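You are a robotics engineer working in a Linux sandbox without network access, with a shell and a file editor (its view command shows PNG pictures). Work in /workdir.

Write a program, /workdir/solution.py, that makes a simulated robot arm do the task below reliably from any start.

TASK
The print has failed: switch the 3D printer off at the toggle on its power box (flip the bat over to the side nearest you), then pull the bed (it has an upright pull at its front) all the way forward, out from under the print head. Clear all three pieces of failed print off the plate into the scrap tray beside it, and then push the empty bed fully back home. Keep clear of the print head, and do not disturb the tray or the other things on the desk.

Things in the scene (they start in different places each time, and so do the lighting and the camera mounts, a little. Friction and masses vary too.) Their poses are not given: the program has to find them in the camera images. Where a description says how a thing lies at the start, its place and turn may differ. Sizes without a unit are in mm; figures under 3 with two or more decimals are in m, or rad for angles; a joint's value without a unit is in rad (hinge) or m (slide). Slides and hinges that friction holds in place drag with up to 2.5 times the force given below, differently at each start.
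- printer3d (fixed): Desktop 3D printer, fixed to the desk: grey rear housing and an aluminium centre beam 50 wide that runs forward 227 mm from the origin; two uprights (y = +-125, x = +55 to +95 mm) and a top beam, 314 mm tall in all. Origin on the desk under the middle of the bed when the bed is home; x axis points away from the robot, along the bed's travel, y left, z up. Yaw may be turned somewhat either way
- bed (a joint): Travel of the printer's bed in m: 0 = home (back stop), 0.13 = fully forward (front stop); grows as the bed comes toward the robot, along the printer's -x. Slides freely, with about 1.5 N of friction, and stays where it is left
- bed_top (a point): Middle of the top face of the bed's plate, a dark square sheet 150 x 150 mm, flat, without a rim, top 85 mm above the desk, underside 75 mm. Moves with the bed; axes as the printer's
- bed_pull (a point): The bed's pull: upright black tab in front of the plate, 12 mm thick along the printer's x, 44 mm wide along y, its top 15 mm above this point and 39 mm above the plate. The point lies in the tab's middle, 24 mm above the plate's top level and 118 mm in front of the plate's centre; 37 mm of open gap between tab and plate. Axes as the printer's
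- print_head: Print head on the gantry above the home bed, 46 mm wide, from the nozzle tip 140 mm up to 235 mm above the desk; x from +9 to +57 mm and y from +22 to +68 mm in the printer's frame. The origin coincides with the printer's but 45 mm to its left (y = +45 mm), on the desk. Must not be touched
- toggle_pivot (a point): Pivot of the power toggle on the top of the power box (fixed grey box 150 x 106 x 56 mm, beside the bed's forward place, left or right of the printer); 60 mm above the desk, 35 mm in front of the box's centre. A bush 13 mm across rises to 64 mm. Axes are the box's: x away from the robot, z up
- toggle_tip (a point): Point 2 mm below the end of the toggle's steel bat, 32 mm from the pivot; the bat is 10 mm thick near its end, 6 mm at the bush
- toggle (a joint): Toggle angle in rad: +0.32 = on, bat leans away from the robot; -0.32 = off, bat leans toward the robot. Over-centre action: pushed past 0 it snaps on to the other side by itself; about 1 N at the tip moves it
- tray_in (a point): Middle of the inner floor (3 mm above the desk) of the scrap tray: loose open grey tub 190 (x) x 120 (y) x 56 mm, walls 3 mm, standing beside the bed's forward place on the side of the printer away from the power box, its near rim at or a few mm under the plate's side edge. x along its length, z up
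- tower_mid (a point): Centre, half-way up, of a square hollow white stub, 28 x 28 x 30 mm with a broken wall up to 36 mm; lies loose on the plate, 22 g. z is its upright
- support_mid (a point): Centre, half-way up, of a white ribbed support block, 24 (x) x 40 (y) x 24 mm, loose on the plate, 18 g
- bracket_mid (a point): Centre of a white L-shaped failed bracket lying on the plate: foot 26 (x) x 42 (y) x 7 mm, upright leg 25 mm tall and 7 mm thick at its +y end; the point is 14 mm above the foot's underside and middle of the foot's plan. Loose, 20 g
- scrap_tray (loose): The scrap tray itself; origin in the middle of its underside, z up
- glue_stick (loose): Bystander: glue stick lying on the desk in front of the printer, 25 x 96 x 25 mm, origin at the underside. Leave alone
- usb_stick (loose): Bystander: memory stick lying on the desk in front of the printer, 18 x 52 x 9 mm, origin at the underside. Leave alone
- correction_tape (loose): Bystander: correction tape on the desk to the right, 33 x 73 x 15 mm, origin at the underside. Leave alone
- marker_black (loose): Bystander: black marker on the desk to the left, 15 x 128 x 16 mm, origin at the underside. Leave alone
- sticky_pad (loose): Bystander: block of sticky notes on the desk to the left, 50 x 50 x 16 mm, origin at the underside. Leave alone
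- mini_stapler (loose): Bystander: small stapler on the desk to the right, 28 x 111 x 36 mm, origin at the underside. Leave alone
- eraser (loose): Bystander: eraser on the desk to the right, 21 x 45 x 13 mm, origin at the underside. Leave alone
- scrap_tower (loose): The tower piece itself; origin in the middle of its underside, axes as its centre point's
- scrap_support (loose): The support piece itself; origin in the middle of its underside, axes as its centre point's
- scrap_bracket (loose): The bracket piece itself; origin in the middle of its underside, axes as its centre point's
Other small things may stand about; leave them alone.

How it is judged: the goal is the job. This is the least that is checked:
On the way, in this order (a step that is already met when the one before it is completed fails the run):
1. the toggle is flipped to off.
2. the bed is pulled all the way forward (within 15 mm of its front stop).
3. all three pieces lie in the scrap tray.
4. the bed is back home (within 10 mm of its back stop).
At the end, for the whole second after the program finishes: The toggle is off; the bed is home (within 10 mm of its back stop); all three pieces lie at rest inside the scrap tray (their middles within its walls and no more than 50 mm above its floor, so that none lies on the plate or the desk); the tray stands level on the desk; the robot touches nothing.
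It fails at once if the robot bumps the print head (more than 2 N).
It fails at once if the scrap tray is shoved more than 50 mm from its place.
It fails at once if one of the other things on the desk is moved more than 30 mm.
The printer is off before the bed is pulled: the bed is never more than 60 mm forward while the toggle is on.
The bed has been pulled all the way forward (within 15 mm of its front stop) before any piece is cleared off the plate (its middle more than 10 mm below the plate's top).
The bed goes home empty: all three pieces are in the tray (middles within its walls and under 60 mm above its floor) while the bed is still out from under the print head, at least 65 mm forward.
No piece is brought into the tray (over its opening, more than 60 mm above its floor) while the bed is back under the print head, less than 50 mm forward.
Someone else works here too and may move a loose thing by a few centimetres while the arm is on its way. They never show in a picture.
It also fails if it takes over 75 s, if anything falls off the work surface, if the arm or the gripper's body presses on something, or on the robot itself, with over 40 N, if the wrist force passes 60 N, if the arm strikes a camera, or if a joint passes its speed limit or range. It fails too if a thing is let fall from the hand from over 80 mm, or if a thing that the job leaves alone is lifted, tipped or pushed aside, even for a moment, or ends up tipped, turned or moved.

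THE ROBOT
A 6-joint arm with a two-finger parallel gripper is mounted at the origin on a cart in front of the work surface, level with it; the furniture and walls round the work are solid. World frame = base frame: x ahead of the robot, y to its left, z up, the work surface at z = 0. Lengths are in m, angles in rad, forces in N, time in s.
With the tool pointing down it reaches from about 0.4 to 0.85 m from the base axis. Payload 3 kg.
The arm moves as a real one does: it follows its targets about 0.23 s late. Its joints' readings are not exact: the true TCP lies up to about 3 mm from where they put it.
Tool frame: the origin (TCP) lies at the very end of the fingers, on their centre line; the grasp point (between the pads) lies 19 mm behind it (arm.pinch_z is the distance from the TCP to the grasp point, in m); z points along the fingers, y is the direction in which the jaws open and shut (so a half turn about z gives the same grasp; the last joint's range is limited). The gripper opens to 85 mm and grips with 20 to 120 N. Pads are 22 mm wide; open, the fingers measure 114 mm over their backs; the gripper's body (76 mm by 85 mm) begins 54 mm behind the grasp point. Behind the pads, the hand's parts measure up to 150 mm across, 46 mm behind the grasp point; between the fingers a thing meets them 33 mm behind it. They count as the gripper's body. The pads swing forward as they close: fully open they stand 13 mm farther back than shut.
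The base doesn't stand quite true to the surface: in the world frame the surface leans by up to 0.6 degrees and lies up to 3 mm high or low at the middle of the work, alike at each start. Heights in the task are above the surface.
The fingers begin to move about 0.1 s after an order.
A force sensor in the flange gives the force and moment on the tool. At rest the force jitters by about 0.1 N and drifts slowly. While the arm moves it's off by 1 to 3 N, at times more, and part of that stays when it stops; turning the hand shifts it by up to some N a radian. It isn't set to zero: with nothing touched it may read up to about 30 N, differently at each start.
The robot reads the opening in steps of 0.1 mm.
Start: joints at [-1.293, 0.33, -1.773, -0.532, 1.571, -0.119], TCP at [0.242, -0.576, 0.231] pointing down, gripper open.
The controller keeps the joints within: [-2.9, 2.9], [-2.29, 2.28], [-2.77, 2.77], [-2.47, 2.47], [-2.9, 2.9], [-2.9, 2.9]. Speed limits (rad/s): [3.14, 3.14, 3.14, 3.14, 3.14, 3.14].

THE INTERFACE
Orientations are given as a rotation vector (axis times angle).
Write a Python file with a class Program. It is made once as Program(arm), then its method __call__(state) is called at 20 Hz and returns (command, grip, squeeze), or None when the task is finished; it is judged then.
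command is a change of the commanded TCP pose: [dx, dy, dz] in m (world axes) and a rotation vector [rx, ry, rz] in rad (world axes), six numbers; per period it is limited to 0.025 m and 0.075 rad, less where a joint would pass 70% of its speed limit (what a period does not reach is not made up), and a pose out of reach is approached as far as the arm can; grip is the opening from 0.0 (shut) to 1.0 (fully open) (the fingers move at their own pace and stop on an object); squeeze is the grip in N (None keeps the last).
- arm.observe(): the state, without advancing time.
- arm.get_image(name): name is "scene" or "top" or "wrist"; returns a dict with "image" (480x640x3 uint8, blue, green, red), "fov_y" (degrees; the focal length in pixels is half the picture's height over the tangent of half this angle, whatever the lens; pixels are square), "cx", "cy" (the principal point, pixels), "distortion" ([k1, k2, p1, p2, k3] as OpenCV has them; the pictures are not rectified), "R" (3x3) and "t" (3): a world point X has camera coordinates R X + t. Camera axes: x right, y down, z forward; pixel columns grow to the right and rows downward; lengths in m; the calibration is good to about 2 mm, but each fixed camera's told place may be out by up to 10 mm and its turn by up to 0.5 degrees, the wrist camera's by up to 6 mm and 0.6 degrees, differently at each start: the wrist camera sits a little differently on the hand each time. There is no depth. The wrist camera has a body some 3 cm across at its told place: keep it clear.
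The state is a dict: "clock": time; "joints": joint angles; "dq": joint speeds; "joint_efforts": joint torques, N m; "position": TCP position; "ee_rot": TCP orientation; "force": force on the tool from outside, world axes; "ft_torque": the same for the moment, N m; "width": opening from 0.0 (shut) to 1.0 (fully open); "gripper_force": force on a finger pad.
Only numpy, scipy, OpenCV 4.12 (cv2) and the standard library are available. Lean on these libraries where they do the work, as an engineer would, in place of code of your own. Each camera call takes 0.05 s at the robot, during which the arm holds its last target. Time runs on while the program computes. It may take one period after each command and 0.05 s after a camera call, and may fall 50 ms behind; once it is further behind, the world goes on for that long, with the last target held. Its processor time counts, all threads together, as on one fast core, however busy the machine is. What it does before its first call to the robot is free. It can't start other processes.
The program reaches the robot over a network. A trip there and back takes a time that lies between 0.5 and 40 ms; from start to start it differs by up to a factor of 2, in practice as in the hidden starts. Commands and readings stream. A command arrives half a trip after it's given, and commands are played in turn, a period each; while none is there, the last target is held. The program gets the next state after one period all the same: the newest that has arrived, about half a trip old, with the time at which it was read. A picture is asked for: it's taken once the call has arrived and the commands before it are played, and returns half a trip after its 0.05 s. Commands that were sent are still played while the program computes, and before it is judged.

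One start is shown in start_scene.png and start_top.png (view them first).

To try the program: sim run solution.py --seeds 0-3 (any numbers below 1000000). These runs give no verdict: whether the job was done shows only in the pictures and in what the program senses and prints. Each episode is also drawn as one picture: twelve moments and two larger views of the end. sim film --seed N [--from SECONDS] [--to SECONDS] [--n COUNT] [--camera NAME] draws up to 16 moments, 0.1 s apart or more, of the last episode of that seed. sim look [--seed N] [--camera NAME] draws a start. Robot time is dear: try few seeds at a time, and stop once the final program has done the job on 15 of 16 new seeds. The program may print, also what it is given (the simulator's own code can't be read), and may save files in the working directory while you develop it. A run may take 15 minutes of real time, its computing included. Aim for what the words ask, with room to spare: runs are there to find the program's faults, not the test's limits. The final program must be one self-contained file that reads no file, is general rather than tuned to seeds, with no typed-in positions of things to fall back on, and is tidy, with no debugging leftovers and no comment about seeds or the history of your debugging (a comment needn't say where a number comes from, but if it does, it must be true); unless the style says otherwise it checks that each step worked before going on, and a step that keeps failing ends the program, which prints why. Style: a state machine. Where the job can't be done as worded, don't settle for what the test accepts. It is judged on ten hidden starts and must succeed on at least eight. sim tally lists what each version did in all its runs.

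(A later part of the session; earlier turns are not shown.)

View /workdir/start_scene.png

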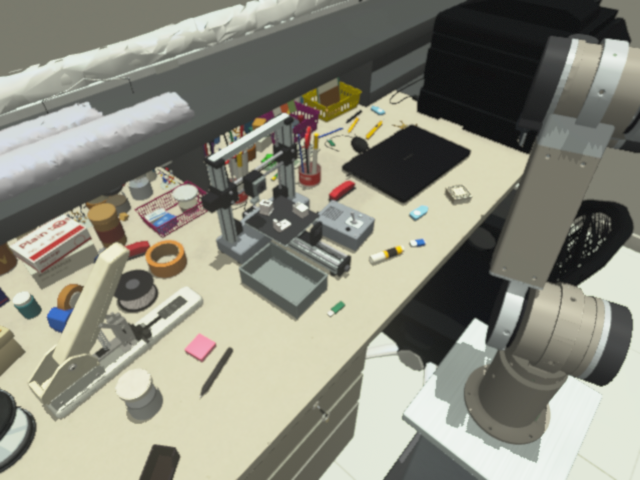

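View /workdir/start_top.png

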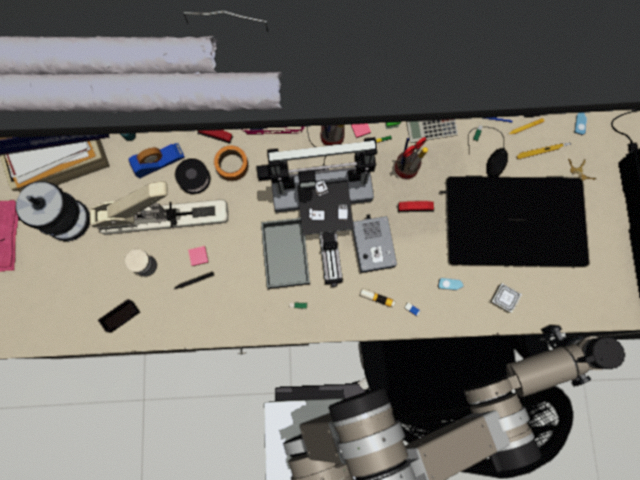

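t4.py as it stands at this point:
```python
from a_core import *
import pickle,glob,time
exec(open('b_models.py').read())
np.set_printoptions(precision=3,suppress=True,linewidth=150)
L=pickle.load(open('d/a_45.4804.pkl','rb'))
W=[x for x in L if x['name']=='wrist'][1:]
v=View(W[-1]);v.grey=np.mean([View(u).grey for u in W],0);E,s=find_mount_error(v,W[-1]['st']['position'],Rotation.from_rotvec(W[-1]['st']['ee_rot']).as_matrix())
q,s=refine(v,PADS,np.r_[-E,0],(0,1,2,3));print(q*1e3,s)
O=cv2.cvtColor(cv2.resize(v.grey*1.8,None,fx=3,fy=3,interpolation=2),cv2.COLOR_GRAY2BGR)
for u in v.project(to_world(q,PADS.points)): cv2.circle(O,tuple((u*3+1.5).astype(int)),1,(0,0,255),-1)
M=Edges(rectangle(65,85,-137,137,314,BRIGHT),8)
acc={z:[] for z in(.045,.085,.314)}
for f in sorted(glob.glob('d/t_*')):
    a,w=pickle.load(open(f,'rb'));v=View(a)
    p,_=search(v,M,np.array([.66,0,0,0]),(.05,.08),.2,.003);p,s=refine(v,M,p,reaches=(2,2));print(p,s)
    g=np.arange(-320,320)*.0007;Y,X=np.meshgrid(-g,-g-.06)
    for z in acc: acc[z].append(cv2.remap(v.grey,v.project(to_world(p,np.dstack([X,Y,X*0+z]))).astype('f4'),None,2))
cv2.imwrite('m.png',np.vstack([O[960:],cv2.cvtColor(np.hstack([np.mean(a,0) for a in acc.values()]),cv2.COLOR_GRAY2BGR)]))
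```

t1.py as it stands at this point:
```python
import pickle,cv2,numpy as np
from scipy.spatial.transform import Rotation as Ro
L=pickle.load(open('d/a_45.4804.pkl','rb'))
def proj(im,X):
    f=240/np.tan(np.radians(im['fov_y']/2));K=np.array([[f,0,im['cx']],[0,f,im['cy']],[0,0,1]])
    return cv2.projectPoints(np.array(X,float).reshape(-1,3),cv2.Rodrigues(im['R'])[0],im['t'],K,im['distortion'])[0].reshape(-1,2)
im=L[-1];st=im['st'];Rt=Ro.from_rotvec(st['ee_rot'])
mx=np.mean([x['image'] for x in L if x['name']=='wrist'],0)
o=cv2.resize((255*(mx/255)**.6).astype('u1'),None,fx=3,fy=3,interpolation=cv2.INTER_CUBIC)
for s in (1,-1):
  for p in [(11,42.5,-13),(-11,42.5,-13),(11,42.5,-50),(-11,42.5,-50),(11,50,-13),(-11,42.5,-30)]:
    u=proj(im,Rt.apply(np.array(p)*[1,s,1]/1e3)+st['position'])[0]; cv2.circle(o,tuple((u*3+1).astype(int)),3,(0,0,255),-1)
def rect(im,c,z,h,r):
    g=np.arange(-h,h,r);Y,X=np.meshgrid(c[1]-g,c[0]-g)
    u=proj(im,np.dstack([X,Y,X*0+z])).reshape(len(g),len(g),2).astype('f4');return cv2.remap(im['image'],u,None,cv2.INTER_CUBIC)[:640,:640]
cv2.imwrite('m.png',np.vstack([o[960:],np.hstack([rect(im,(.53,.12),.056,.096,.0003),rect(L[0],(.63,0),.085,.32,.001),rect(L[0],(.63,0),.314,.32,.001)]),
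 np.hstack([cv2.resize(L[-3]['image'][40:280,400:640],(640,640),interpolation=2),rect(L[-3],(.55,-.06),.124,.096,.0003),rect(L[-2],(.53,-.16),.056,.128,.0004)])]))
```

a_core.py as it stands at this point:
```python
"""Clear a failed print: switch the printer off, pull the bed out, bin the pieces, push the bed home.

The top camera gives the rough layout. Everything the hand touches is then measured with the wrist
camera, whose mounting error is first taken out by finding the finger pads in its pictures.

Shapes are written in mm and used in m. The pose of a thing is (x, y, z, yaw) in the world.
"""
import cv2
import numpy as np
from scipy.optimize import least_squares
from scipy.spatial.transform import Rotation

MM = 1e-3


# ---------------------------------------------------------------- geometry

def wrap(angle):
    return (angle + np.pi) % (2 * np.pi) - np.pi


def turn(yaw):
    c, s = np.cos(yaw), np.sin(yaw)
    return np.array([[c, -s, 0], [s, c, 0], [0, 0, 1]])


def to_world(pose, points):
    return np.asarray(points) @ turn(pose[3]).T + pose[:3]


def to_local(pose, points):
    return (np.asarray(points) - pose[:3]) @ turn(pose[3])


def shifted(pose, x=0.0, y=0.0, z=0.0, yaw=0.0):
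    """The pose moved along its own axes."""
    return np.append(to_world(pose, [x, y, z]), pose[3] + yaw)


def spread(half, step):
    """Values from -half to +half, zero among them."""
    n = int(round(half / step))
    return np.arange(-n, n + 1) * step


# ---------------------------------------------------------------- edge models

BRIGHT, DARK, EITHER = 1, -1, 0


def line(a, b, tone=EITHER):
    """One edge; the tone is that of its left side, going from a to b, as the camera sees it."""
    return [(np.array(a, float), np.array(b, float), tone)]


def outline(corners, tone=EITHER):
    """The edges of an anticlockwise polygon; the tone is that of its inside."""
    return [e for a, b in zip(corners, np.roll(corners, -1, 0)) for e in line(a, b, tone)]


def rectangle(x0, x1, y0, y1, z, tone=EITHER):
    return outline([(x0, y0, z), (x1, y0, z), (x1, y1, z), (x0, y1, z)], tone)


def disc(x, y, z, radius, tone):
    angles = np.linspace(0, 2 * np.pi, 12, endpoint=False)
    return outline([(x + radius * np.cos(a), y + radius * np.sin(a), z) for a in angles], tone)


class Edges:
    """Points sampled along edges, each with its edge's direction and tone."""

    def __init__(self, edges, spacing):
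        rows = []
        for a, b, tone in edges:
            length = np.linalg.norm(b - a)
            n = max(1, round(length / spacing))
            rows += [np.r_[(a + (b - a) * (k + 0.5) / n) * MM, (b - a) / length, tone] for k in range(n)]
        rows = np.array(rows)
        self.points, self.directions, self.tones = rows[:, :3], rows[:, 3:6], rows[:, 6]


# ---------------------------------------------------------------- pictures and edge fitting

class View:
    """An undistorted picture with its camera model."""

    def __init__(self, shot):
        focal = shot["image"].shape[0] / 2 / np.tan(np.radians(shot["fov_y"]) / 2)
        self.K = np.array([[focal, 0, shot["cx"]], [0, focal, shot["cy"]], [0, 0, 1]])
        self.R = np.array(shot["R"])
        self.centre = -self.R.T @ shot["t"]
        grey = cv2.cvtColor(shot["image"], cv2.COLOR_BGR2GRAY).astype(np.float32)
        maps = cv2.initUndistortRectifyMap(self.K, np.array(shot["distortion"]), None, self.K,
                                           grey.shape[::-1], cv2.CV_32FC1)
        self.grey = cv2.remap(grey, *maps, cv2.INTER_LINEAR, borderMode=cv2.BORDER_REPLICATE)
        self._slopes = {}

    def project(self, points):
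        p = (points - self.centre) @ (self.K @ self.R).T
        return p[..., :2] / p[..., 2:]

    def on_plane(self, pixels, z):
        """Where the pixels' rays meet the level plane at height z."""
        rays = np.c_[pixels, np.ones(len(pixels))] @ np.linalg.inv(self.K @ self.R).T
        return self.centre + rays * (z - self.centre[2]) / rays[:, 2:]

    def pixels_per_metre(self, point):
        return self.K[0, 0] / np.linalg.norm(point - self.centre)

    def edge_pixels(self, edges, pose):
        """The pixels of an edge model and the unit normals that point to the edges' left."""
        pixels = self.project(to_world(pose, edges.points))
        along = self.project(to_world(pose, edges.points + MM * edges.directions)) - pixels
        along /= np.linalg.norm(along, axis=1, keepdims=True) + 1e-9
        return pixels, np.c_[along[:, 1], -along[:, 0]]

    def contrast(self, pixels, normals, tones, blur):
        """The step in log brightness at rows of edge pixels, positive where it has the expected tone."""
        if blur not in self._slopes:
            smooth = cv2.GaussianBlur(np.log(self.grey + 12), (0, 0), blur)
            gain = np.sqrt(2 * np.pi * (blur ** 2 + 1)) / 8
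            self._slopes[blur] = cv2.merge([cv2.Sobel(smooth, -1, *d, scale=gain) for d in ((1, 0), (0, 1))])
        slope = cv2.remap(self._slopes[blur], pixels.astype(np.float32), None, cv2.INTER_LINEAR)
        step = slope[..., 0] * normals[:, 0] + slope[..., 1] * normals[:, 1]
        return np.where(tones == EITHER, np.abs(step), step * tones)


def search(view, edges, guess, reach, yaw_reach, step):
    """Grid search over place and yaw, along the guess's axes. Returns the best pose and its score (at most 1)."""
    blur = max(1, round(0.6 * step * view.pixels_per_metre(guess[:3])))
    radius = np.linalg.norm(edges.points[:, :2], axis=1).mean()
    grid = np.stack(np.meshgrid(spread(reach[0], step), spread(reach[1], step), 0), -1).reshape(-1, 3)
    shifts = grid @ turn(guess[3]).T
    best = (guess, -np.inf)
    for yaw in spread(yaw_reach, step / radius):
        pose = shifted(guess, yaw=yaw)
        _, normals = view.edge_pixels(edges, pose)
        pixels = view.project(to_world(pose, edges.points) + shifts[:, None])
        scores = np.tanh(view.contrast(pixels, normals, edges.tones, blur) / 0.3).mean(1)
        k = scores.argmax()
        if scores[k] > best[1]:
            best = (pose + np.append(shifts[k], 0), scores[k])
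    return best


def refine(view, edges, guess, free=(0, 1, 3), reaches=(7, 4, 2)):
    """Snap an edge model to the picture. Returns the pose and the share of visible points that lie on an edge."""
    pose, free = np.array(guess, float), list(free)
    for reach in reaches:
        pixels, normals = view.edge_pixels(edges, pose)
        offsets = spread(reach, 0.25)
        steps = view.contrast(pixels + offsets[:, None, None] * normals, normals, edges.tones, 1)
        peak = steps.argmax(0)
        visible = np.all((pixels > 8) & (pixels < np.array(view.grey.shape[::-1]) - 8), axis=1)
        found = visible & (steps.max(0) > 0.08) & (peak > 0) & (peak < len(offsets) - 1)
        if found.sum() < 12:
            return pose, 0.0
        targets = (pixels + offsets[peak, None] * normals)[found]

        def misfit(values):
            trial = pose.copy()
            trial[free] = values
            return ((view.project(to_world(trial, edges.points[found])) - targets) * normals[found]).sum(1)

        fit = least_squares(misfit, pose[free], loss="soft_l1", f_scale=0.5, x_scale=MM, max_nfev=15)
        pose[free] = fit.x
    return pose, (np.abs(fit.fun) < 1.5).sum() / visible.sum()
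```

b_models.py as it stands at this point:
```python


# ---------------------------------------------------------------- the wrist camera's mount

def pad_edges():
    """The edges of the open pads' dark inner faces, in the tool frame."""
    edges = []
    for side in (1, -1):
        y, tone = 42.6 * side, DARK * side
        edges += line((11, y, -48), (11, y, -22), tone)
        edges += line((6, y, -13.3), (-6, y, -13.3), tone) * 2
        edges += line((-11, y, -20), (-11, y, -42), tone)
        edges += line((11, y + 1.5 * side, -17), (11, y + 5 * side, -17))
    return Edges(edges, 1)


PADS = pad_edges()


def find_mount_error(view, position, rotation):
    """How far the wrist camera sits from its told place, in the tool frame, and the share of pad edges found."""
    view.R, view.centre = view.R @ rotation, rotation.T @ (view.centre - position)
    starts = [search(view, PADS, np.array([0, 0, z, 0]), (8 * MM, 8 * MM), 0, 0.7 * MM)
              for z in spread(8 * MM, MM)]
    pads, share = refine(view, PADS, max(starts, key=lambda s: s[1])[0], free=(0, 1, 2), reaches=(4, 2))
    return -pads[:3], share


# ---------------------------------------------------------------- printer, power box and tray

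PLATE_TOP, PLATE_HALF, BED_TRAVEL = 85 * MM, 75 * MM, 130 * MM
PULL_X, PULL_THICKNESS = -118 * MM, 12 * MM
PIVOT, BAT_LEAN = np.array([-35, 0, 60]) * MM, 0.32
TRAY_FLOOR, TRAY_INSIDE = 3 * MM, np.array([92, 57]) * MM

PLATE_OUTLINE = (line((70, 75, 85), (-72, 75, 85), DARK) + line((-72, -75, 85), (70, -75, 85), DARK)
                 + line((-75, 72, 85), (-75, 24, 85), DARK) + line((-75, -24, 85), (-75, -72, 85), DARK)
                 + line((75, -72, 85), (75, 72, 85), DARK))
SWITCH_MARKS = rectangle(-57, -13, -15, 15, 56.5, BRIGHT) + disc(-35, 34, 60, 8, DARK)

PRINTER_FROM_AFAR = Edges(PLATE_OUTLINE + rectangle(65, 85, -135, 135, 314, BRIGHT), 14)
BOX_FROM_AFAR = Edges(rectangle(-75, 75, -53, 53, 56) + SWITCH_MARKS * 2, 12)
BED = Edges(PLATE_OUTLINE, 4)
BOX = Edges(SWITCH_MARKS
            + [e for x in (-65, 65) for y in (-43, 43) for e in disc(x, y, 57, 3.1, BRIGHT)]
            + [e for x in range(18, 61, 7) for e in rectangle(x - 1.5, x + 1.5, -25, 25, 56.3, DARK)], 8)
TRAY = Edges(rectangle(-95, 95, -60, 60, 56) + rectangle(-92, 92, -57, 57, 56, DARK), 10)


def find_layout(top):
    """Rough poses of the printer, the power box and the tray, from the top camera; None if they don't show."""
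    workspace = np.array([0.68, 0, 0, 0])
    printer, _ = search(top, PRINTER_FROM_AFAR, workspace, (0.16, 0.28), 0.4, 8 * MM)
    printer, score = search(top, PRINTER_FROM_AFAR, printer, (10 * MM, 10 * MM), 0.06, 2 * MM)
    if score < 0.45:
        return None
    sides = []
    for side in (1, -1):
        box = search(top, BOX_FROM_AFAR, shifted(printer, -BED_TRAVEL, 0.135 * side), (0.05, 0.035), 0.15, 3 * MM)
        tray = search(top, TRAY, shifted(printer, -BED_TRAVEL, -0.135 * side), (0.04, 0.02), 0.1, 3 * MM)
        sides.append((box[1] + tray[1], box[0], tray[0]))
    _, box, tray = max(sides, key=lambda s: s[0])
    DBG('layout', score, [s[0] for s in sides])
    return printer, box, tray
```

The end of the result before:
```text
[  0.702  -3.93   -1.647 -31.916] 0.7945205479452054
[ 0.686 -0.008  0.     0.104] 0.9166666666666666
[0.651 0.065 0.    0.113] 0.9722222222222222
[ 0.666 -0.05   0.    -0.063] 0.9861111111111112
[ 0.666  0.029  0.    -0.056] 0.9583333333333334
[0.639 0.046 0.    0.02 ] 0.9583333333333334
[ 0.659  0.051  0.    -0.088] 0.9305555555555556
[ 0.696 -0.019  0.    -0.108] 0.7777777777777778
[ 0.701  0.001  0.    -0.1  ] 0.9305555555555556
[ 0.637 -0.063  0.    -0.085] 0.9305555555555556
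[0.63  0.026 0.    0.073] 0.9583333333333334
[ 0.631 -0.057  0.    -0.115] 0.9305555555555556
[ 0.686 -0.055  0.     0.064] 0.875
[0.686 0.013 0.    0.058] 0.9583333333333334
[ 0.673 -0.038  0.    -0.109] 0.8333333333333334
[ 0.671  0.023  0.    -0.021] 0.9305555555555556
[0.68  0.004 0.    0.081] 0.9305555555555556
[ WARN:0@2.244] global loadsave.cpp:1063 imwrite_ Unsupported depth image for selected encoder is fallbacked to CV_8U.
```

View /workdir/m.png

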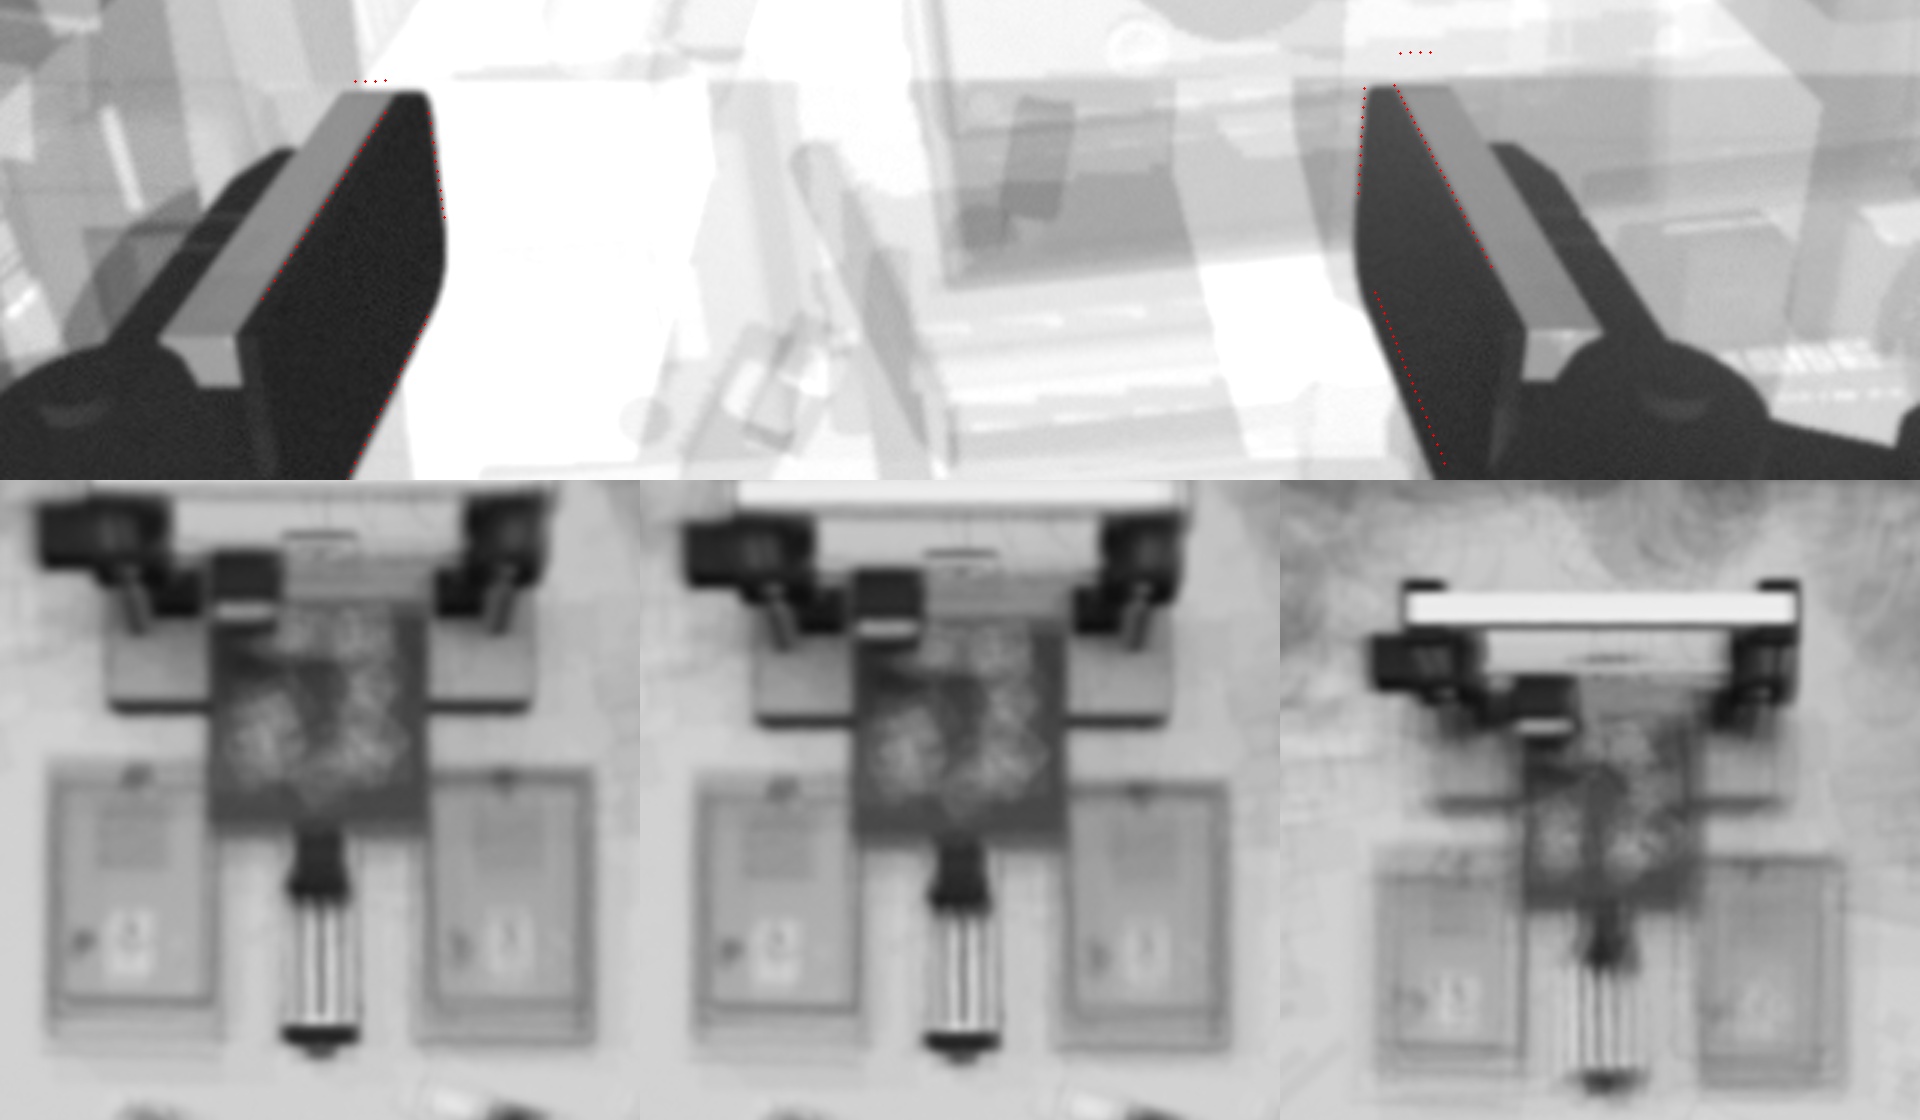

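```bash
cd /workdir; cat > t5.py <<'E'
from a_core import *
import pickle,glob,time,copy
exec(open('b_models.py').read())
np.set_printoptions(precision=2,suppress=True,linewidth=150)
L=pickle.load(open('d/a_45.4804.pkl','rb'))
W=[x for x in L if x['name']=='wrist'][1:]
V=[View(x) for x in W]; RT=[Rotation.from_rotvec(x['st']['ee_rot']).as_matrix() for x in W]
def tg(v,e,pose,reach):
    px,n=v.edge_pixels(e,pose);o=spread(reach,.1);s=v.contrast(px+o[:,None,None]*n,n,e.tones,1);k=s.argmax(0);ok=(s.max(0)>.08)&(k>0)&(k<len(o)-1)
    return e.points[ok],(px+o[k,None]*n)[ok],n[ok]
def adj(v,r,p):
    v=copy.copy(v);v.centre=v.centre+r@p[:3];v.R=Rotation.from_rotvec(p[3:6]).as_matrix().T@v.R;return v
T={}
for i in (0,1,2,5):
    v=adj(V[i],RT[i],np.r_[0,.004,.0017,0,0,0]);q,s=search(v,BOX,np.array([.545,.1,0,.1]),(.02,.02),.1,.002); q,s=refine(v,BOX,q,(0,1,2,3));T[i]=tg(v,BOX,q,2);print(q*1e3,s)
pv=View(W[-1]);pv.grey=np.mean([u.grey for u in V],0);E,s=find_mount_error(pv,W[-1]['st']['position'],RT[-1])
def rb(p,q): return np.concatenate([((adj(V[i],RT[i],p).project(to_world(q,P))-t)*n).sum(1) for i,(P,t,n) in T.items()])
f=least_squares(lambda x:np.r_[rb(x[:6],x[6:]),(x[2]-.0017)*1e4],np.r_[E,0,0,0,q],loss='soft_l1',f_scale=.5,x_scale=1e-3)
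print('box only',f.x[:3]*1e3,np.degrees(f.x[3:6]),f.x[6:]*1e3,np.median(abs(f.fun)))
pb=f.x[:6]
p=np.r_[E,0,0,0]
for reach in (12,4,2):
    P,t,n=tg(adj(pv,np.eye(3),p),PADS,np.zeros(4),reach)
    f=least_squares(lambda p:((adj(pv,np.eye(3),p).project(P)-t)*n).sum(1),p,loss='soft_l1',f_scale=1,x_scale=1e-3);p=f.x
    print('pads',p[:3]*1e3,np.degrees(p[3:]),len(P),np.std(f.fun))
print(f.fun)
for i in T: print(refine(adj(V[i],RT[i],p),BOX,search(adj(V[i],RT[i],p),BOX,q,(.01,.01),.05,.001)[0],(0,1,2,3))[0]*1e3)
o=[]
for pp in (p,pb):
  O=cv2.cvtColor(cv2.resize(pv.grey*1.8,None,fx=3,fy=3,interpolation=2),cv2.COLOR_GRAY2BGR)
  for u in adj(pv,np.eye(3),pp).project(np.r_[PADS.points,[[.011,.0426,-.0508],[.011,-.0426,-.0508]]]): cv2.circle(O,tuple((u*3+1.5).astype(int)),1,(0,0,255),-1)
  o.append(O[960:])
cv2.imwrite('m.png',np.vstack(o))
E
python3 t5.py
```

View /workdir/m.png

```text
[550.22 102.59  -2.11 107.78] 0.5060240963855421
[551.65 100.4   -2.58 101.79] 0.9887640449438202
[547.32  98.66  -2.71  99.72] 0.978021978021978
[551.5   95.07  -3.13 105.62] 0.9325842696629213
box only [0.77 2.78 1.7 ] [0.3  0.2  0.63] [550.91  96.93  -2.58  92.27] 0.3821507996788718
pads [-6.42  2.54 -2.75] [3.4  0.52 0.22] 150 1.3339573026831588
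pads [-7.01  2.81 -3.18] [3.7  0.43 0.27] 149 1.3547080030394083
pads [-8.05  2.49 -4.04] [4.27 0.53 0.2 ] 121 0.8526973659509113
[-0.86 -1.03 -0.49  0.14 -0.33  0.3  -0.07  0.36  0.89  0.92  0.75  1.18  1.61  1.84  1.66  1.59  1.92 -0.06 -0.25 -0.45  0.26  0.06 -0.13 -0.33
  0.37  0.18  0.08  0.79  0.49 -0.06 -0.25 -0.45  0.26  0.06 -0.13 -0.33  0.37  0.18  0.08  0.79  0.49 -0.07 -0.05 -0.03  0.09  0.1   0.22  0.24
  0.36  0.58  0.7   1.22  1.34  1.26  1.48  1.71  1.17  0.27  0.27  0.26  0.9   0.37  0.05 -0.07  0.1  -0.02 -0.44 -0.47 -0.69 -1.01 -0.73 -1.15
 -1.07 -1.69 -1.31 -1.83 -1.55 -1.97 -2.1   0.89  0.27  0.45 -0.17  0.01  0.29 -0.32 -0.14  0.14 -0.58 -0.3  -1.02  0.89  0.27  0.45 -0.17  0.01
  0.29 -0.32 -0.14  0.14 -0.58 -0.3  -1.02  0.26  0.45  0.14 -0.07 -0.39 -0.6  -0.71 -0.92 -0.84 -0.95 -1.37 -1.28 -1.19 -1.61 -1.42 -1.54 -1.57
 -1.9 ]
[566.26  94.03 -14.36  35.51]
[549.98  81.08  -4.64 104.88]
[553.63  95.98  -0.01 112.19]
[552.86 107.09  -3.9   94.45]
[ WARN:0@0.573] global loadsave.cpp:1063 imwrite_ Unsupported depth image for selected encoder is fallbacked to CV_8U.
```

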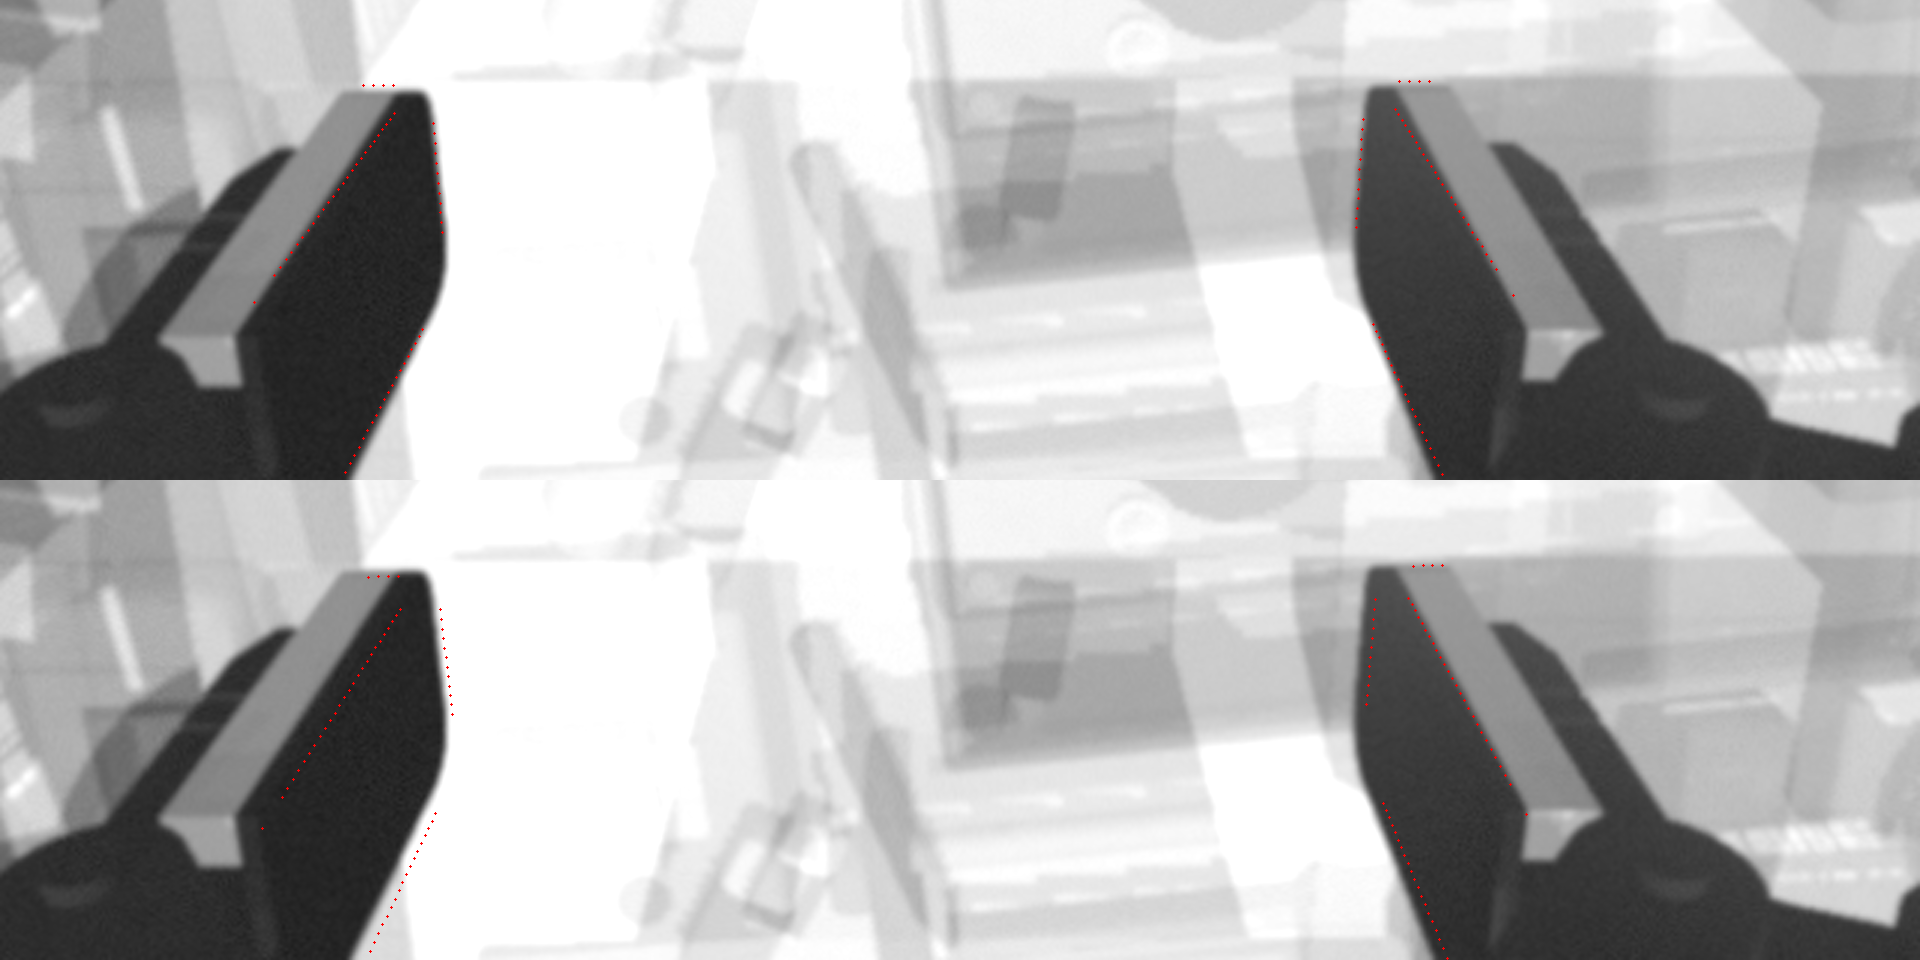

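```bash
cd /workdir; python3 - <<'E'
s=open('a_core.py').read()
a=s.index('        """The step in log');b=s.index('        slope = cv2.remap')
s=s[:a]+'''        """The relative step in brightness at rows of edge pixels, positive where it has the expected tone."""
        if blur not in self._slopes:
            smooth = cv2.GaussianBlur(self.grey, (0, 0), blur)
            level = cv2.blur(smooth, (4 * blur + 11,) * 2) + 12
            gain = np.sqrt(2 * np.pi * (blur ** 2 + 1)) / 8
            self._slopes[blur] = cv2.merge([cv2.Sobel(smooth, -1, *d, scale=gain) / level
                                            for d in ((1, 0), (0, 1))])
'''+s[b:]
open('a_core.py','w').write(s)
s=open('t5.py').read()
a=s.index('p=np.r_[E,0,0,0]')
s=s[:a]+'''
def pm(g):
    e=[]
    for side in (1,-1):
        t=DARK*side
        e+=line((11,g[0]*side,-48),(11,g[1]*side,-22),t)+line((6,42.6*side,-13.3),(-6,42.6*side,-13.3),t)*2+line((-11,g[2]*side,-20),(-11,g[3]*side,-42),t)+line((11,42*side,-17),(11,48*side,-17))*2
    return Edges(e,1)
g=np.full(4,43.);p=np.r_[.0008,.003,.0017,np.radians([.3,.2,.25])]
for reach in (5,3,2):
    e=pm(g);v=adj(pv,np.eye(3),p);px,n=v.edge_pixels(e,np.zeros(4));o=spread(reach,.1);t=px+o[v.contrast(px+o[:,None,None]*n,n,e.tones,1).argmax(0),None]*n
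    f=least_squares(lambda x:((adj(pv,np.eye(3),np.r_[x[:3]*1e-3,p[3:]]).project(pm(x[3:]).points)-t)*n).sum(1),np.r_[p[:3]*1e3,g],loss='soft_l1');p[:3]=f.x[:3]*1e-3;g=f.x[3:];print(f.x,f.fun.std())
print(f.fun)
'''
open('t5.py','w').write(s)
E
python3 t5.py
```

```text
[550.49 103.21  -2.99 108.36] 0.5180722891566265
[551.69 100.4   -2.57 101.89] 0.9887640449438202
[547.24  98.74  -3.    99.77] 0.978021978021978
[551.51  95.1   -3.05 105.09] 0.9269662921348315
box only [0.83 2.91 1.7 ] [0.3  0.17 0.65] [550.99  96.89  -2.69  91.72] 0.40984788790555693
[ 0.84  3.45  0.99 43.85 43.92 42.78 42.73] 0.8930023997686731
[ 0.85  3.45  0.99 43.89 43.91 42.8  42.7 ] 0.5830326248839598
[ 0.84  3.45  0.99 43.89 43.91 42.79 42.71] 0.46404676279938334
[-0.01  0.19 -0.21  0.29 -0.11  0.09 -0.11  0.29 -0.21  0.19  0.19 -0.11  0.29 -0.21 -0.11  0.19  0.49 -0.01 -0.01  0.19  0.4   0.5   0.1  -0.1
 -0.    0.1   0.09 -0.21  0.49  0.19 -0.01 -0.31  0.39  0.09 -0.11 -0.41  0.29 -0.01  0.09 -0.21  0.49  0.19 -0.01 -0.31  0.39  0.09 -0.11 -0.41
  0.29 -0.01 -0.21 -0.21 -0.11 -0.21 -0.   -0.1  -0.2  -0.3  -0.3  -0.19 -0.19 -0.09  0.01  0.11  0.22  0.42  0.52  0.02 -0.08  0.13  2.03  2.03
 -0.18 -0.18 -0.18 -1.08 -1.08 -1.08 -0.18 -0.18 -0.18 -1.08 -1.08 -1.08 -0.17 -0.17 -0.27 -0.07  0.02  0.12  0.32  0.32  0.02  0.12  0.42  0.12
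  0.02  0.22  0.12  0.22  0.32  0.22  0.12  0.22 -0.08  0.32 -0.08  0.12  0.12 -0.28 -0.2   0.2   0.5  -0.1   0.2  -0.3  -0.    0.3  -0.3   0.1
  0.4  -0.2  -0.2   0.2   0.5  -0.1   0.2  -0.3  -0.    0.3  -0.3   0.1   0.4  -0.2   0.1  -0.11 -0.31 -0.41 -0.01  0.09 -0.11 -0.42 -0.72  0.08
 -0.22 -0.12  0.07 -0.23  0.37 -0.03  0.17  0.06 -0.04  1.46  1.96  1.95 -0.52 -0.52 -0.52 -0.52 -0.42 -0.42 -0.52 -0.52 -0.52 -0.52 -0.42 -0.42]
```

```bash
cd /workdir; python3 - <<'E'
s=open('b_models.py').read()
a=s.index('def pad_edges');b=s.index('PADS = ')
s=s[:a]+'''def pad_edges():
    """The edges of the open finger pads that the wrist camera sees, in the tool frame."""
    edges = []
    for side in (1, -1):
        face, backing, tone = 42.7 * side, 43.9 * side, DARK * side
        edges += line((11, backing, -48), (11, backing, -22), tone)
        edges += line((6, face, -13.3), (-6, face, -13.3), tone) * 2
        edges += line((-11, face, -20), (-11, face, -36), tone)
        edges += line((11, backing, -17), (11, 48 * side, -17)) * 2
    return Edges(edges, 1)


'''+s[b:]
a=s.index('def find_mount');b=s.index('# ---------------------------------------------------------------- printer')
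s=s[:a]+'''def find_mount_error(shot, position, rotation):
    """How far the wrist camera sits from its told place, in the tool frame; None if the pads don't show."""
    view = View(shot)
    view.R, view.centre = view.R @ rotation, rotation.T @ (view.centre - position)
    start, _ = best_of(search(view, PADS, np.array([0, 0, z, 0]), (9 * MM, 9 * MM), 0, 0.7 * MM)
                       for z in spread(8 * MM, MM))
    pads, share = refine(view, PADS, start, free=(0, 1, 2), reaches=(4, 2))
    DBG('mount', -pads[:3] * 1e3, share)
    return -pads[:3] if share > 0.6 else None


'''+s[b:]
s=s.replace('''PRINTER_FROM_AFAR = Edges(PLATE_OUTLINE + rectangle(65, 85, -135, 135, 314, BRIGHT), 14)''',
'''TOP_BEAM = rectangle(64, 86, -136, 136, 314, BRIGHT)
BEAM_CAP = rectangle(-229, -219, -26, 26, 45, DARK)

PRINTER_FROM_AFAR = Edges(TOP_BEAM + PLATE_SIDES + BEAM_CAP * 2, 14)''').replace("DARK)\n\nTOP_BEAM","DARK)\nTOP_BEAM")
a=s.index('PLATE_OUTLINE =');b=s.index('SWITCH_MARKS =')
s=s[:a]+'''PLATE_SIDES = line((70, 75, 85), (-72, 75, 85), DARK) + line((-72, -75, 85), (70, -75, 85), DARK)
PLATE_FRONT = line((-75, 72, 85), (-75, 24, 85), DARK) + line((-75, -24, 85), (-75, -72, 85), DARK)
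PLATE_BACK = line((75, -72, 85), (75, 72, 85), DARK)
'''+s[b:]
s=s.replace("Edges(PLATE_OUTLINE, 4)","Edges(PLATE_SIDES + PLATE_FRONT + PLATE_BACK, 4)")
a=s.index('def find_layout')
s=s[:a]+'''def find_layout(top):
    """Rough poses of printer, bed, power box and tray, from the top camera; None if they don't show."""
    within_reach = np.array([0.68, 0, 0, 0])
    printer, _ = search(top, PRINTER_FROM_AFAR, within_reach, (0.15, 0.25), 0.35, 7 * MM)
    printer, printer_score = search(top, PRINTER_FROM_AFAR, printer, (10 * MM, 10 * MM), 0.06, 1.5 * MM)
    bed, _ = search(top, BED, shifted(printer, -25 * MM), (32 * MM, 0), 0, MM)
    choices = []
    for y in (BESIDE_BED, -BESIDE_BED):
        box, box_score = search(top, BOX_FROM_AFAR, shifted(printer, -BED_TRAVEL, y), (0.05, 0.03), 0.15, 3 * MM)
        tray, tray_score = search(top, TRAY, shifted(printer, -BED_TRAVEL, -y), (0.04, 0.02), 0.1, 3 * MM)
        choices.append(((box, tray), (box_score + tray_score) / 2))
    (box, tray), score = best_of(choices)
    DBG('layout', printer_score, [c[1] for c in choices], to_local(printer, bed[:3]) * 1e3)
    return (printer, bed, box, tray) if min(printer_score, score) > 0.4 else None


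def find_box(view, guess):
    """The power box's pose; the size of its markings also gives the desk's height."""
    box, _ = search(view, BOX, guess, (30 * MM, 30 * MM), 0.1, 1.5 * MM)
    box, share = refine(view, BOX, box, free=(0, 1, 2, 3), reaches=(4, 3, 2))
    DBG('box', box * 1e3, share)
    return box if share > 0.6 else None


def find_bed(view, guess, reach):
    bed, _ = search(view, BED, guess, (reach, reach), 0.04, 1.2 * MM)
    bed, share = refine(view, BED, bed, reaches=(3, 2))
    DBG('bed', bed * 1e3, (bed - guess) * 1e3, share)
    return bed if share > 0.35 else None


def find_tray(view, guess):
    tray, _ = search(view, TRAY, guess, (54 * MM, 54 * MM), 0.3, 3 * MM)
    tray, score = search(view, TRAY, tray, (7 * MM, 7 * MM), 0.05, 0.7 * MM)
    DBG('tray', tray * 1e3, (tray - guess) * 1e3, score)
    return tray if score > 0.3 else None


def toggle_is_off(view, box):
    """Whether the bat's outline, seen from above and beside it, leans toward the robot."""
    scores = []
    for lean in (-BAT_LEAN, BAT_LEAN):
        along, across = np.array([np.sin(lean), 0, np.cos(lean)]), np.array([np.cos(lean), 0, -np.sin(lean)])
        neck, end = PIVOT / MM + 14 * along, PIVOT / MM + 30 * along
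        bat = disc(*end, 5, EITHER)
        for side in (across, -across):
            bat += line(neck + 3.8 * side, end + 5 * side)
        scores.append(search(view, Edges(bat, 2), box, (MM, MM), 0, 0.5 * MM)[1])
    DBG('bat off/on', scores)
    return scores[0] > scores[1]
'''
s=s.replace("PULL_X, PULL","BESIDE_BED = 135 * MM\nPULL_X, PULL")
open('b_models.py','w').write(s)
s=open('a_core.py').read()
s=s.replace('''# ---------------------------------------------------------------- edge models''','''def best_of(scored):
    """The (thing, score) pair with the highest score."""
    return max(scored, key=lambda pair: pair[1])


# ---------------------------------------------------------------- edge models''')
open('a_core.py','w').write(s)
E
cat > d_hand.py <<'E'


# ---------------------------------------------------------------- motion

PERIOD = 0.05
SPEED, ACCELERATION = 0.42, 1.6
TURN_SPEED, TURN_ACCELERATION = 1.4, 6.0


def pointing_down(yaw):
    """The tool's orientation with its x axis, on which the camera sits, at this yaw."""
    return Rotation.from_euler("xz", [np.pi, yaw])


class Hand:
    """Motion primitives. Each is a generator that yields one command per period."""

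    def __init__(self, state):
        self.state = state
        self.target = np.array(state["position"])
        tool = Rotation.from_rotvec(state["ee_rot"])
        x_axis = tool.apply([1, 0, 0])
        self.yaw = np.arctan2(x_axis[1], x_axis[0])
        self.orientation = tool
        self.opening = FULL_OPENING

    @property
    def position(self):
        return np.array(self.state["position"])

    @property
    def force(self):
        return np.array(self.state["force"])

    @property
    def gap(self):
        return self.state["width"] * FULL_OPENING

    def command(self, target, yaw):
        orientation = pointing_down(yaw)
        change = np.r_[target - self.target, (orientation * self.orientation.inv()).as_rotvec()]
        self.target, self.yaw, self.orientation = target, yaw, orientation
        return change, self.opening / FULL_OPENING, SQUEEZE

    def wait(self, seconds):
        for _ in range(round(seconds / PERIOD)):
            yield self.command(self.target, self.yaw)

    def move(self, target, yaw=None, speed=SPEED, within=None):
        """A straight move with ramps; given `within`, it also waits until the arm has come that close."""
        start, start_yaw = self.target, self.yaw
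        shift, swing = target - start, 0.0 if yaw is None else yaw - start_yaw
        length = np.linalg.norm(shift)
        cruise = max(length / speed, abs(swing) / TURN_SPEED, PERIOD)
        inertia = max(length / ACCELERATION, abs(swing) / TURN_ACCELERATION, 1e-6)
        cruise = max(cruise, np.sqrt(inertia))
        steps = np.convolve(*(np.ones(int(np.ceil(t / PERIOD))) for t in (cruise, inertia / cruise)))
        for done in np.cumsum(steps) / steps.sum():
            yield self.command(start + done * shift, start_yaw + done * swing)
        if within is not None:
            yield from self.settle(within)

    def settle(self, within):
        for _ in range(round(1.0 / PERIOD)):
            twist = (self.orientation * Rotation.from_rotvec(self.state["ee_rot"]).inv()).magnitude()
            if max(np.linalg.norm(self.position - self.target), twist * CAMERA_OFFSET) < within:
                return
            yield self.command(self.target, self.yaw)

    def guarded_move(self, target, speed, limit, within=1.5 * MM):
        """A move that stops when resisted by more than `limit` N. Returns whether it was stopped."""
        direction = (target - self.target) / np.linalg.norm(target - self.target)
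        unloaded = self.force
        for command in self.move(target, speed=speed, within=within):
            yield command
            if (unloaded - self.force) @ direction > limit:
                DBG('contact', (self.position - target) * 1e3, self.force - unloaded)
                stop = self.position
                while (overrun := (self.target - stop) @ direction) > 1e-6:
                    yield self.command(self.target - direction * min(overrun, SPEED * PERIOD), self.yaw)
                return True
        return False

    def rise(self, height, within=12 * MM):
        yield from self.move(np.append(self.target[:2], max(height, self.target[2])), within=within)

    def set_jaws(self, opening):
        """Open or shut the jaws and wait until they stand still."""
        self.opening = opening
        yield from self.wait(0.2)
        for _ in range(15):
            before = self.gap
            yield from self.wait(0.1)
            if abs(self.gap - before) < 0.4 * MM:
                return
E
cat > c_pieces.py <<'E'
FULL_OPENING=.085;SQUEEZE=25;CAMERA_OFFSET=.08
E
cat > e_job.py <<'E'


# ---------------------------------------------------------------- the job

LOOK_HEIGHT = 0.2       # fingertips above the desk while the wrist camera takes in the bed
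CARRY_HEIGHT = 0.15     # fingertips, and a piece between them, pass over the pull and the other pieces
MAX_FAILURES = 4


class StepFailed(Exception):
    """A state's check did not pass. `resume` is the state to try again from, by default the same one."""

    def __init__(self, reason, resume=None):
        super().__init__(reason)
        self.resume = resume


class Program:
    """A state machine. Each state is a generator that yields commands and returns the next state.

    survey_desk -> locate_toggle -> flip_toggle -> locate_bed -> pull_bed -> survey_plate
    survey_plate -> pick_piece -> place_piece -> survey_plate, while pieces remain
    survey_plate -> push_bed -> end
    """

    def __init__(self, arm):
        cv2.setNumThreads(1)
        self.arm = arm
        self.hand = None
        self.mount_error = None
        self.printer = self.bed = self.box = self.tray = None
        self.tray_side = None
        self.on_plate = []
        self.in_tray = []
        self.grasp = None
        self.commands = self.run()

    def __call__(self, state):
        if self.hand is None:
            self.hand = Hand(state)
        self.hand.state = state
        return next(self.commands, None)

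    def run(self):
        state, failures = self.survey_desk, {}
        while state is not None:
            name = state.__name__
            DBG('==', name, self.hand.state['clock'])
            try:
                state = yield from state()
            except StepFailed as failure:
                print(f"{name}: {failure}")
                failures[name] = failures.get(name, 0) + 1
                yield from self.hand.rise(CARRY_HEIGHT)
                if failures[name] >= MAX_FAILURES:
                    print(f"Giving up: {name} failed {MAX_FAILURES} times.")
                    return
                state = failure.resume or state
        print("Done: the printer is off, the pieces are in the tray and the bed is home.")

    # ------------------------------------------------------------ shared by the states

    def side_on(self, pose):
        """The hand's yaw with the jaws along the thing's x axis and the camera toward the tray's side."""
        return pose[3] + self.tray_side * np.pi / 2

    def tool_rotation(self):
        return Rotation.from_rotvec(self.hand.state["ee_rot"]).as_matrix()

    def look(self):
        view = View(self.arm.get_image("wrist"))
        view.centre += self.tool_rotation() @ self.mount_error
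        return view

    def move_over(self, pose, x, height):
        """Bring the camera to rest over a place on a thing's x axis."""
        place = to_world(pose, [x, -25 * MM * self.tray_side, height])
        yield from self.hand.move(place, self.side_on(pose), within=2 * MM)

    def slide_bed(self, travel):
        """With the pull loose between the jaws, slide the bed until it meets the stop at this travel."""
        hand, play, creep = self.hand, 2 * MM, 12 * MM
        hand.opening = 36 * MM
        yield from hand.move(to_world(self.bed, [PULL_X, 0, CARRY_HEIGHT]), self.side_on(self.bed))
        yield from hand.set_jaws(hand.opening)
        if (yield from hand.guarded_move(to_world(self.bed, [PULL_X, 0, PLATE_TOP + 16 * MM]), 0.1, 10, 3 * MM)):
            raise StepFailed("the fingers met something on the way down to the pull", self.locate_bed)
        yield from hand.set_jaws(PULL_THICKNESS + 2 * play)

        distance = -travel - to_local(self.printer, self.bed[:3])[0]
        sense = -1 if travel > 0 else 1
        start, axis = hand.target, turn(self.bed[3])[:, 0]
        at_stop = start + (distance + sense * play) * axis
        stopped = False
        if abs(distance) > creep:
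            stopped = yield from hand.guarded_move(at_stop - sense * creep * axis, 0.13, 15, 4 * MM)
        if not stopped:
            stopped = yield from hand.guarded_move(at_stop + sense * creep * axis, 0.018, 7)
        moved = (hand.position - start) @ axis - sense * play
        DBG('slide', distance * 1e3, moved * 1e3)
        self.bed = shifted(self.bed, moved)

        hand.opening = 36 * MM
        yield from hand.move(start + moved * axis)
        yield from hand.wait(0.2)
        yield from hand.rise(self.bed[2] + CARRY_HEIGHT)
        hand.opening = FULL_OPENING
        if not stopped or abs(moved - distance) > creep:
            raise StepFailed("the bed did not meet its stop where it should", self.locate_bed)

    # ------------------------------------------------------------ states

    def survey_desk(self):
        yield from self.hand.wait(PERIOD)
        layout = find_layout(View(self.arm.get_image("top")))
        if layout is None:
            raise StepFailed("the top camera does not show the printer with its box and tray")
        self.printer, self.bed, self.box, self.tray = layout
        self.tray_side = np.sign(to_local(self.printer, self.tray[:3])[1])
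        return self.locate_toggle

    def locate_toggle(self):
        yield from self.move_over(self.box, PIVOT[0] / 2, CARRY_HEIGHT + 20 * MM)
        yield from self.hand.settle(0.7 * MM)
        shot, state = self.arm.get_image("wrist"), self.arm.observe()
        self.mount_error = find_mount_error(shot, state["position"], Rotation.from_rotvec(state["ee_rot"]).as_matrix())
        if self.mount_error is None:
            raise StepFailed("the wrist camera does not show the finger pads")
        box = find_box(self.look(), self.box)
        if box is None:
            raise StepFailed("the wrist camera does not show the power box")
        top_camera_error = np.append(box[:3] - self.box[:3], 0)
        self.printer, self.bed, self.tray = (p + top_camera_error for p in (self.printer, self.bed, self.tray))
        self.box = box
        DBG('before', toggle_is_off(self.look(), box))
        return self.flip_toggle

    def flip_toggle(self):
        """Straddle the bat and draw it past the centre with the far pad."""
        hand = self.hand
        hand.opening = 60 * MM
        height = PIVOT[2] + 18 * MM - tip_setback(hand.opening)
        behind, past = (PIVOT[0] + pad_x - hand.opening / 2 for pad_x in (26 * MM, 0.0))
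        yield from hand.move(to_world(self.box, [behind, 0, height + 30 * MM]), self.side_on(self.box), within=8 * MM)
        if (yield from hand.guarded_move(to_world(self.box, [behind, 0, height]), 0.1, 10, 3 * MM)):
            hand.opening = FULL_OPENING
            raise StepFailed("the fingers met something on the way down to the toggle", self.locate_toggle)
        yield from hand.guarded_move(to_world(self.box, [past, 0, height]), 0.05, 8, MM)
        hand.opening = FULL_OPENING
        yield from hand.wait(0.15)
        yield from hand.rise(self.box[2] + height + 35 * MM)
        yield from self.move_over(self.box, PIVOT[0] / 2, CARRY_HEIGHT + 20 * MM)
        if not toggle_is_off(self.look(), self.box):
            raise StepFailed("the bat still leans away from the robot", self.locate_toggle)
        return self.locate_bed

    def locate_bed(self):
        self.hand.opening = FULL_OPENING
        yield from self.move_over(self.bed, PULL_X, LOOK_HEIGHT)
        bed = find_bed(self.look(), self.bed, 15 * MM)
        if bed is None:
            raise StepFailed("the wrist camera does not show the bed")
        self.bed, self.printer = bed, shifted(bed, to_local(bed, self.printer[:3])[0])
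        return self.push_bed if len(self.in_tray) == len(SHAPES) else self.pull_bed

    def pull_bed(self):
        yield from self.slide_bed(BED_TRAVEL)
        self.printer = shifted(self.bed, BED_TRAVEL)
        return self.survey_plate

#PIECES
    def push_bed(self):
        yield from self.slide_bed(0.0)
        yield from self.move_over(self.bed, PULL_X, LOOK_HEIGHT)
        bed = find_bed(self.look(), self.bed, 15 * MM)
        DBG('home', to_local(self.printer, bed[:3]) * 1e3)
        if bed is None or to_local(self.printer, bed[:3])[0] < -6 * MM:
            raise StepFailed("the bed is not seen at home", self.locate_bed)
        return None
E
cat > f_dbg.py <<'E'

import pickle
def DBG(*a): print(*[x if isinstance(x,str) else np.round(np.array(x,float),2) for x in a])
np.set_printoptions(suppress=True,linewidth=200)
class Spy:
    def __init__(s,arm,P): s.a=arm;s.P=P;s.log=[];s.observe=arm.observe
    def get_image(s,n):
        im=s.a.get_image(n);P=s.P
        import sys
        f=sys._getframe(1); who=f.f_code.co_name if f.f_code.co_name!='look' else f.f_back.f_code.co_name
        s.log.append(dict(im,name=n,who=who,st=P.hand.state,E=P.mount_error,bed=P.bed,box=P.box,tray=P.tray,printer=P.printer,side=P.tray_side,nin=len(P.in_tray)));return im
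Base=Program
class Program(Base):
    def __init__(s,arm): Base.__init__(s,Spy(arm,s)); s.F=[]
    def __call__(s,st):
        s.F.append(np.r_[st['clock'],st['position'],st['force'],st['width']])
        try: c=Base.__call__(s,st)
        except Exception:
            import traceback; print(traceback.format_exc()); c=None
        if c is None:
            k='%06d'%(abs(s.arm.log[0]['t'][1])*1e6); print('log',k); pickle.dump((s.arm.log,np.array(s.F)),open('d/r_%s.pkl'%k,'wb'))
        return c
E
cat > g_gather.py <<'E'
    def survey_plate(s):
        h=s.hand
        yield from s.move_over(s.bed,0,.21); b=find_bed(s.look(),s.bed,.012); s.bed=b
        yield from h.move(to_world(s.bed,[0,0,.15]),s.side_on(s.bed)+.6*s.tray_side,within=.002); find_bed(s.look(),s.bed,.012)
        h.opening=.028
        yield from h.move(to_world(s.tray,[0,0,.16]),s.side_on(s.tray),within=.002); find_tray(s.look(),s.tray)
        h.opening=0.
        yield from h.move(to_world(s.bed,[PULL_X,0,.15]),s.side_on(s.bed),within=.002)
        yield from h.move(to_world(s.bed,[PULL_X,0,.131]),within=.001)
        yield from h.guarded_move(to_world(s.bed,[PULL_X,0,.114]),.006,2); print('touch: z above should be 10')
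        yield from h.rise(.15)
        return s.push_bed
SHAPES=[1,2,3]
E
cat a_core.py b_models.py c_pieces.py d_hand.py e_job.py f_dbg.py g_gather.py > dev.py
python3 -c "
from dev import *
import glob
for f in sorted(glob.glob('d/t_*')):
    print(find_layout(View(pickle.load(open(f,'rb'))[0]))[0].round(3))
" | paste - -
```

```text
layout 0.81 [0.68 0.44] [-17.  -0.   0.]	[ 0.686 -0.003  0.     0.095]
layout 0.76 [0.59 0.37] [-31.   0.   0.]	[0.652 0.062 0.    0.117]
layout 0.83 [0.63 0.36] [-18.  -0.   0.]	[ 0.666 -0.049  0.    -0.064]
layout 0.83 [0.37 0.59] [-24.   0.   0.]	[ 0.665  0.031  0.    -0.053]
layout 0.81 [0.59 0.37] [-24.  -0.   0.]	[0.64  0.045 0.    0.023]
layout 0.79 [0.62 0.38] [-21.  -0.   0.]	[ 0.659  0.053  0.    -0.095]
layout 0.7 [0.45 0.63] [-22.  -0.   0.]	[ 0.695 -0.021  0.    -0.117]
layout 0.78 [0.61 0.41] [-16.   0.   0.]	[ 0.701  0.001  0.    -0.106]
layout 0.81 [0.6  0.36] [-3.  0.  0.]	[ 0.637 -0.061  0.    -0.095]
layout 0.72 [0.48 0.73] [-19.  -0.   0.]	[0.631 0.025 0.    0.076]
layout 0.81 [0.42 0.68] [-6.  0.  0.]	[ 0.631 -0.052  0.    -0.117]
layout 0.78 [0.43 0.62] [-21.   0.   0.]	[ 0.686 -0.051  0.     0.064]
layout 0.73 [0.42 0.62] [-21.  -0.   0.]	[0.686 0.014 0.    0.064]
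layout 0.73 [0.63 0.38] [-18.   0.   0.]	[ 0.673 -0.042  0.    -0.106]
layout 0.8 [0.68 0.42] [-14.   0.   0.]	[ 0.67   0.024  0.    -0.023]
layout 0.83 [0.45 0.62] [-6. -0.  0.]	[0.679 0.004 0.    0.095]
```

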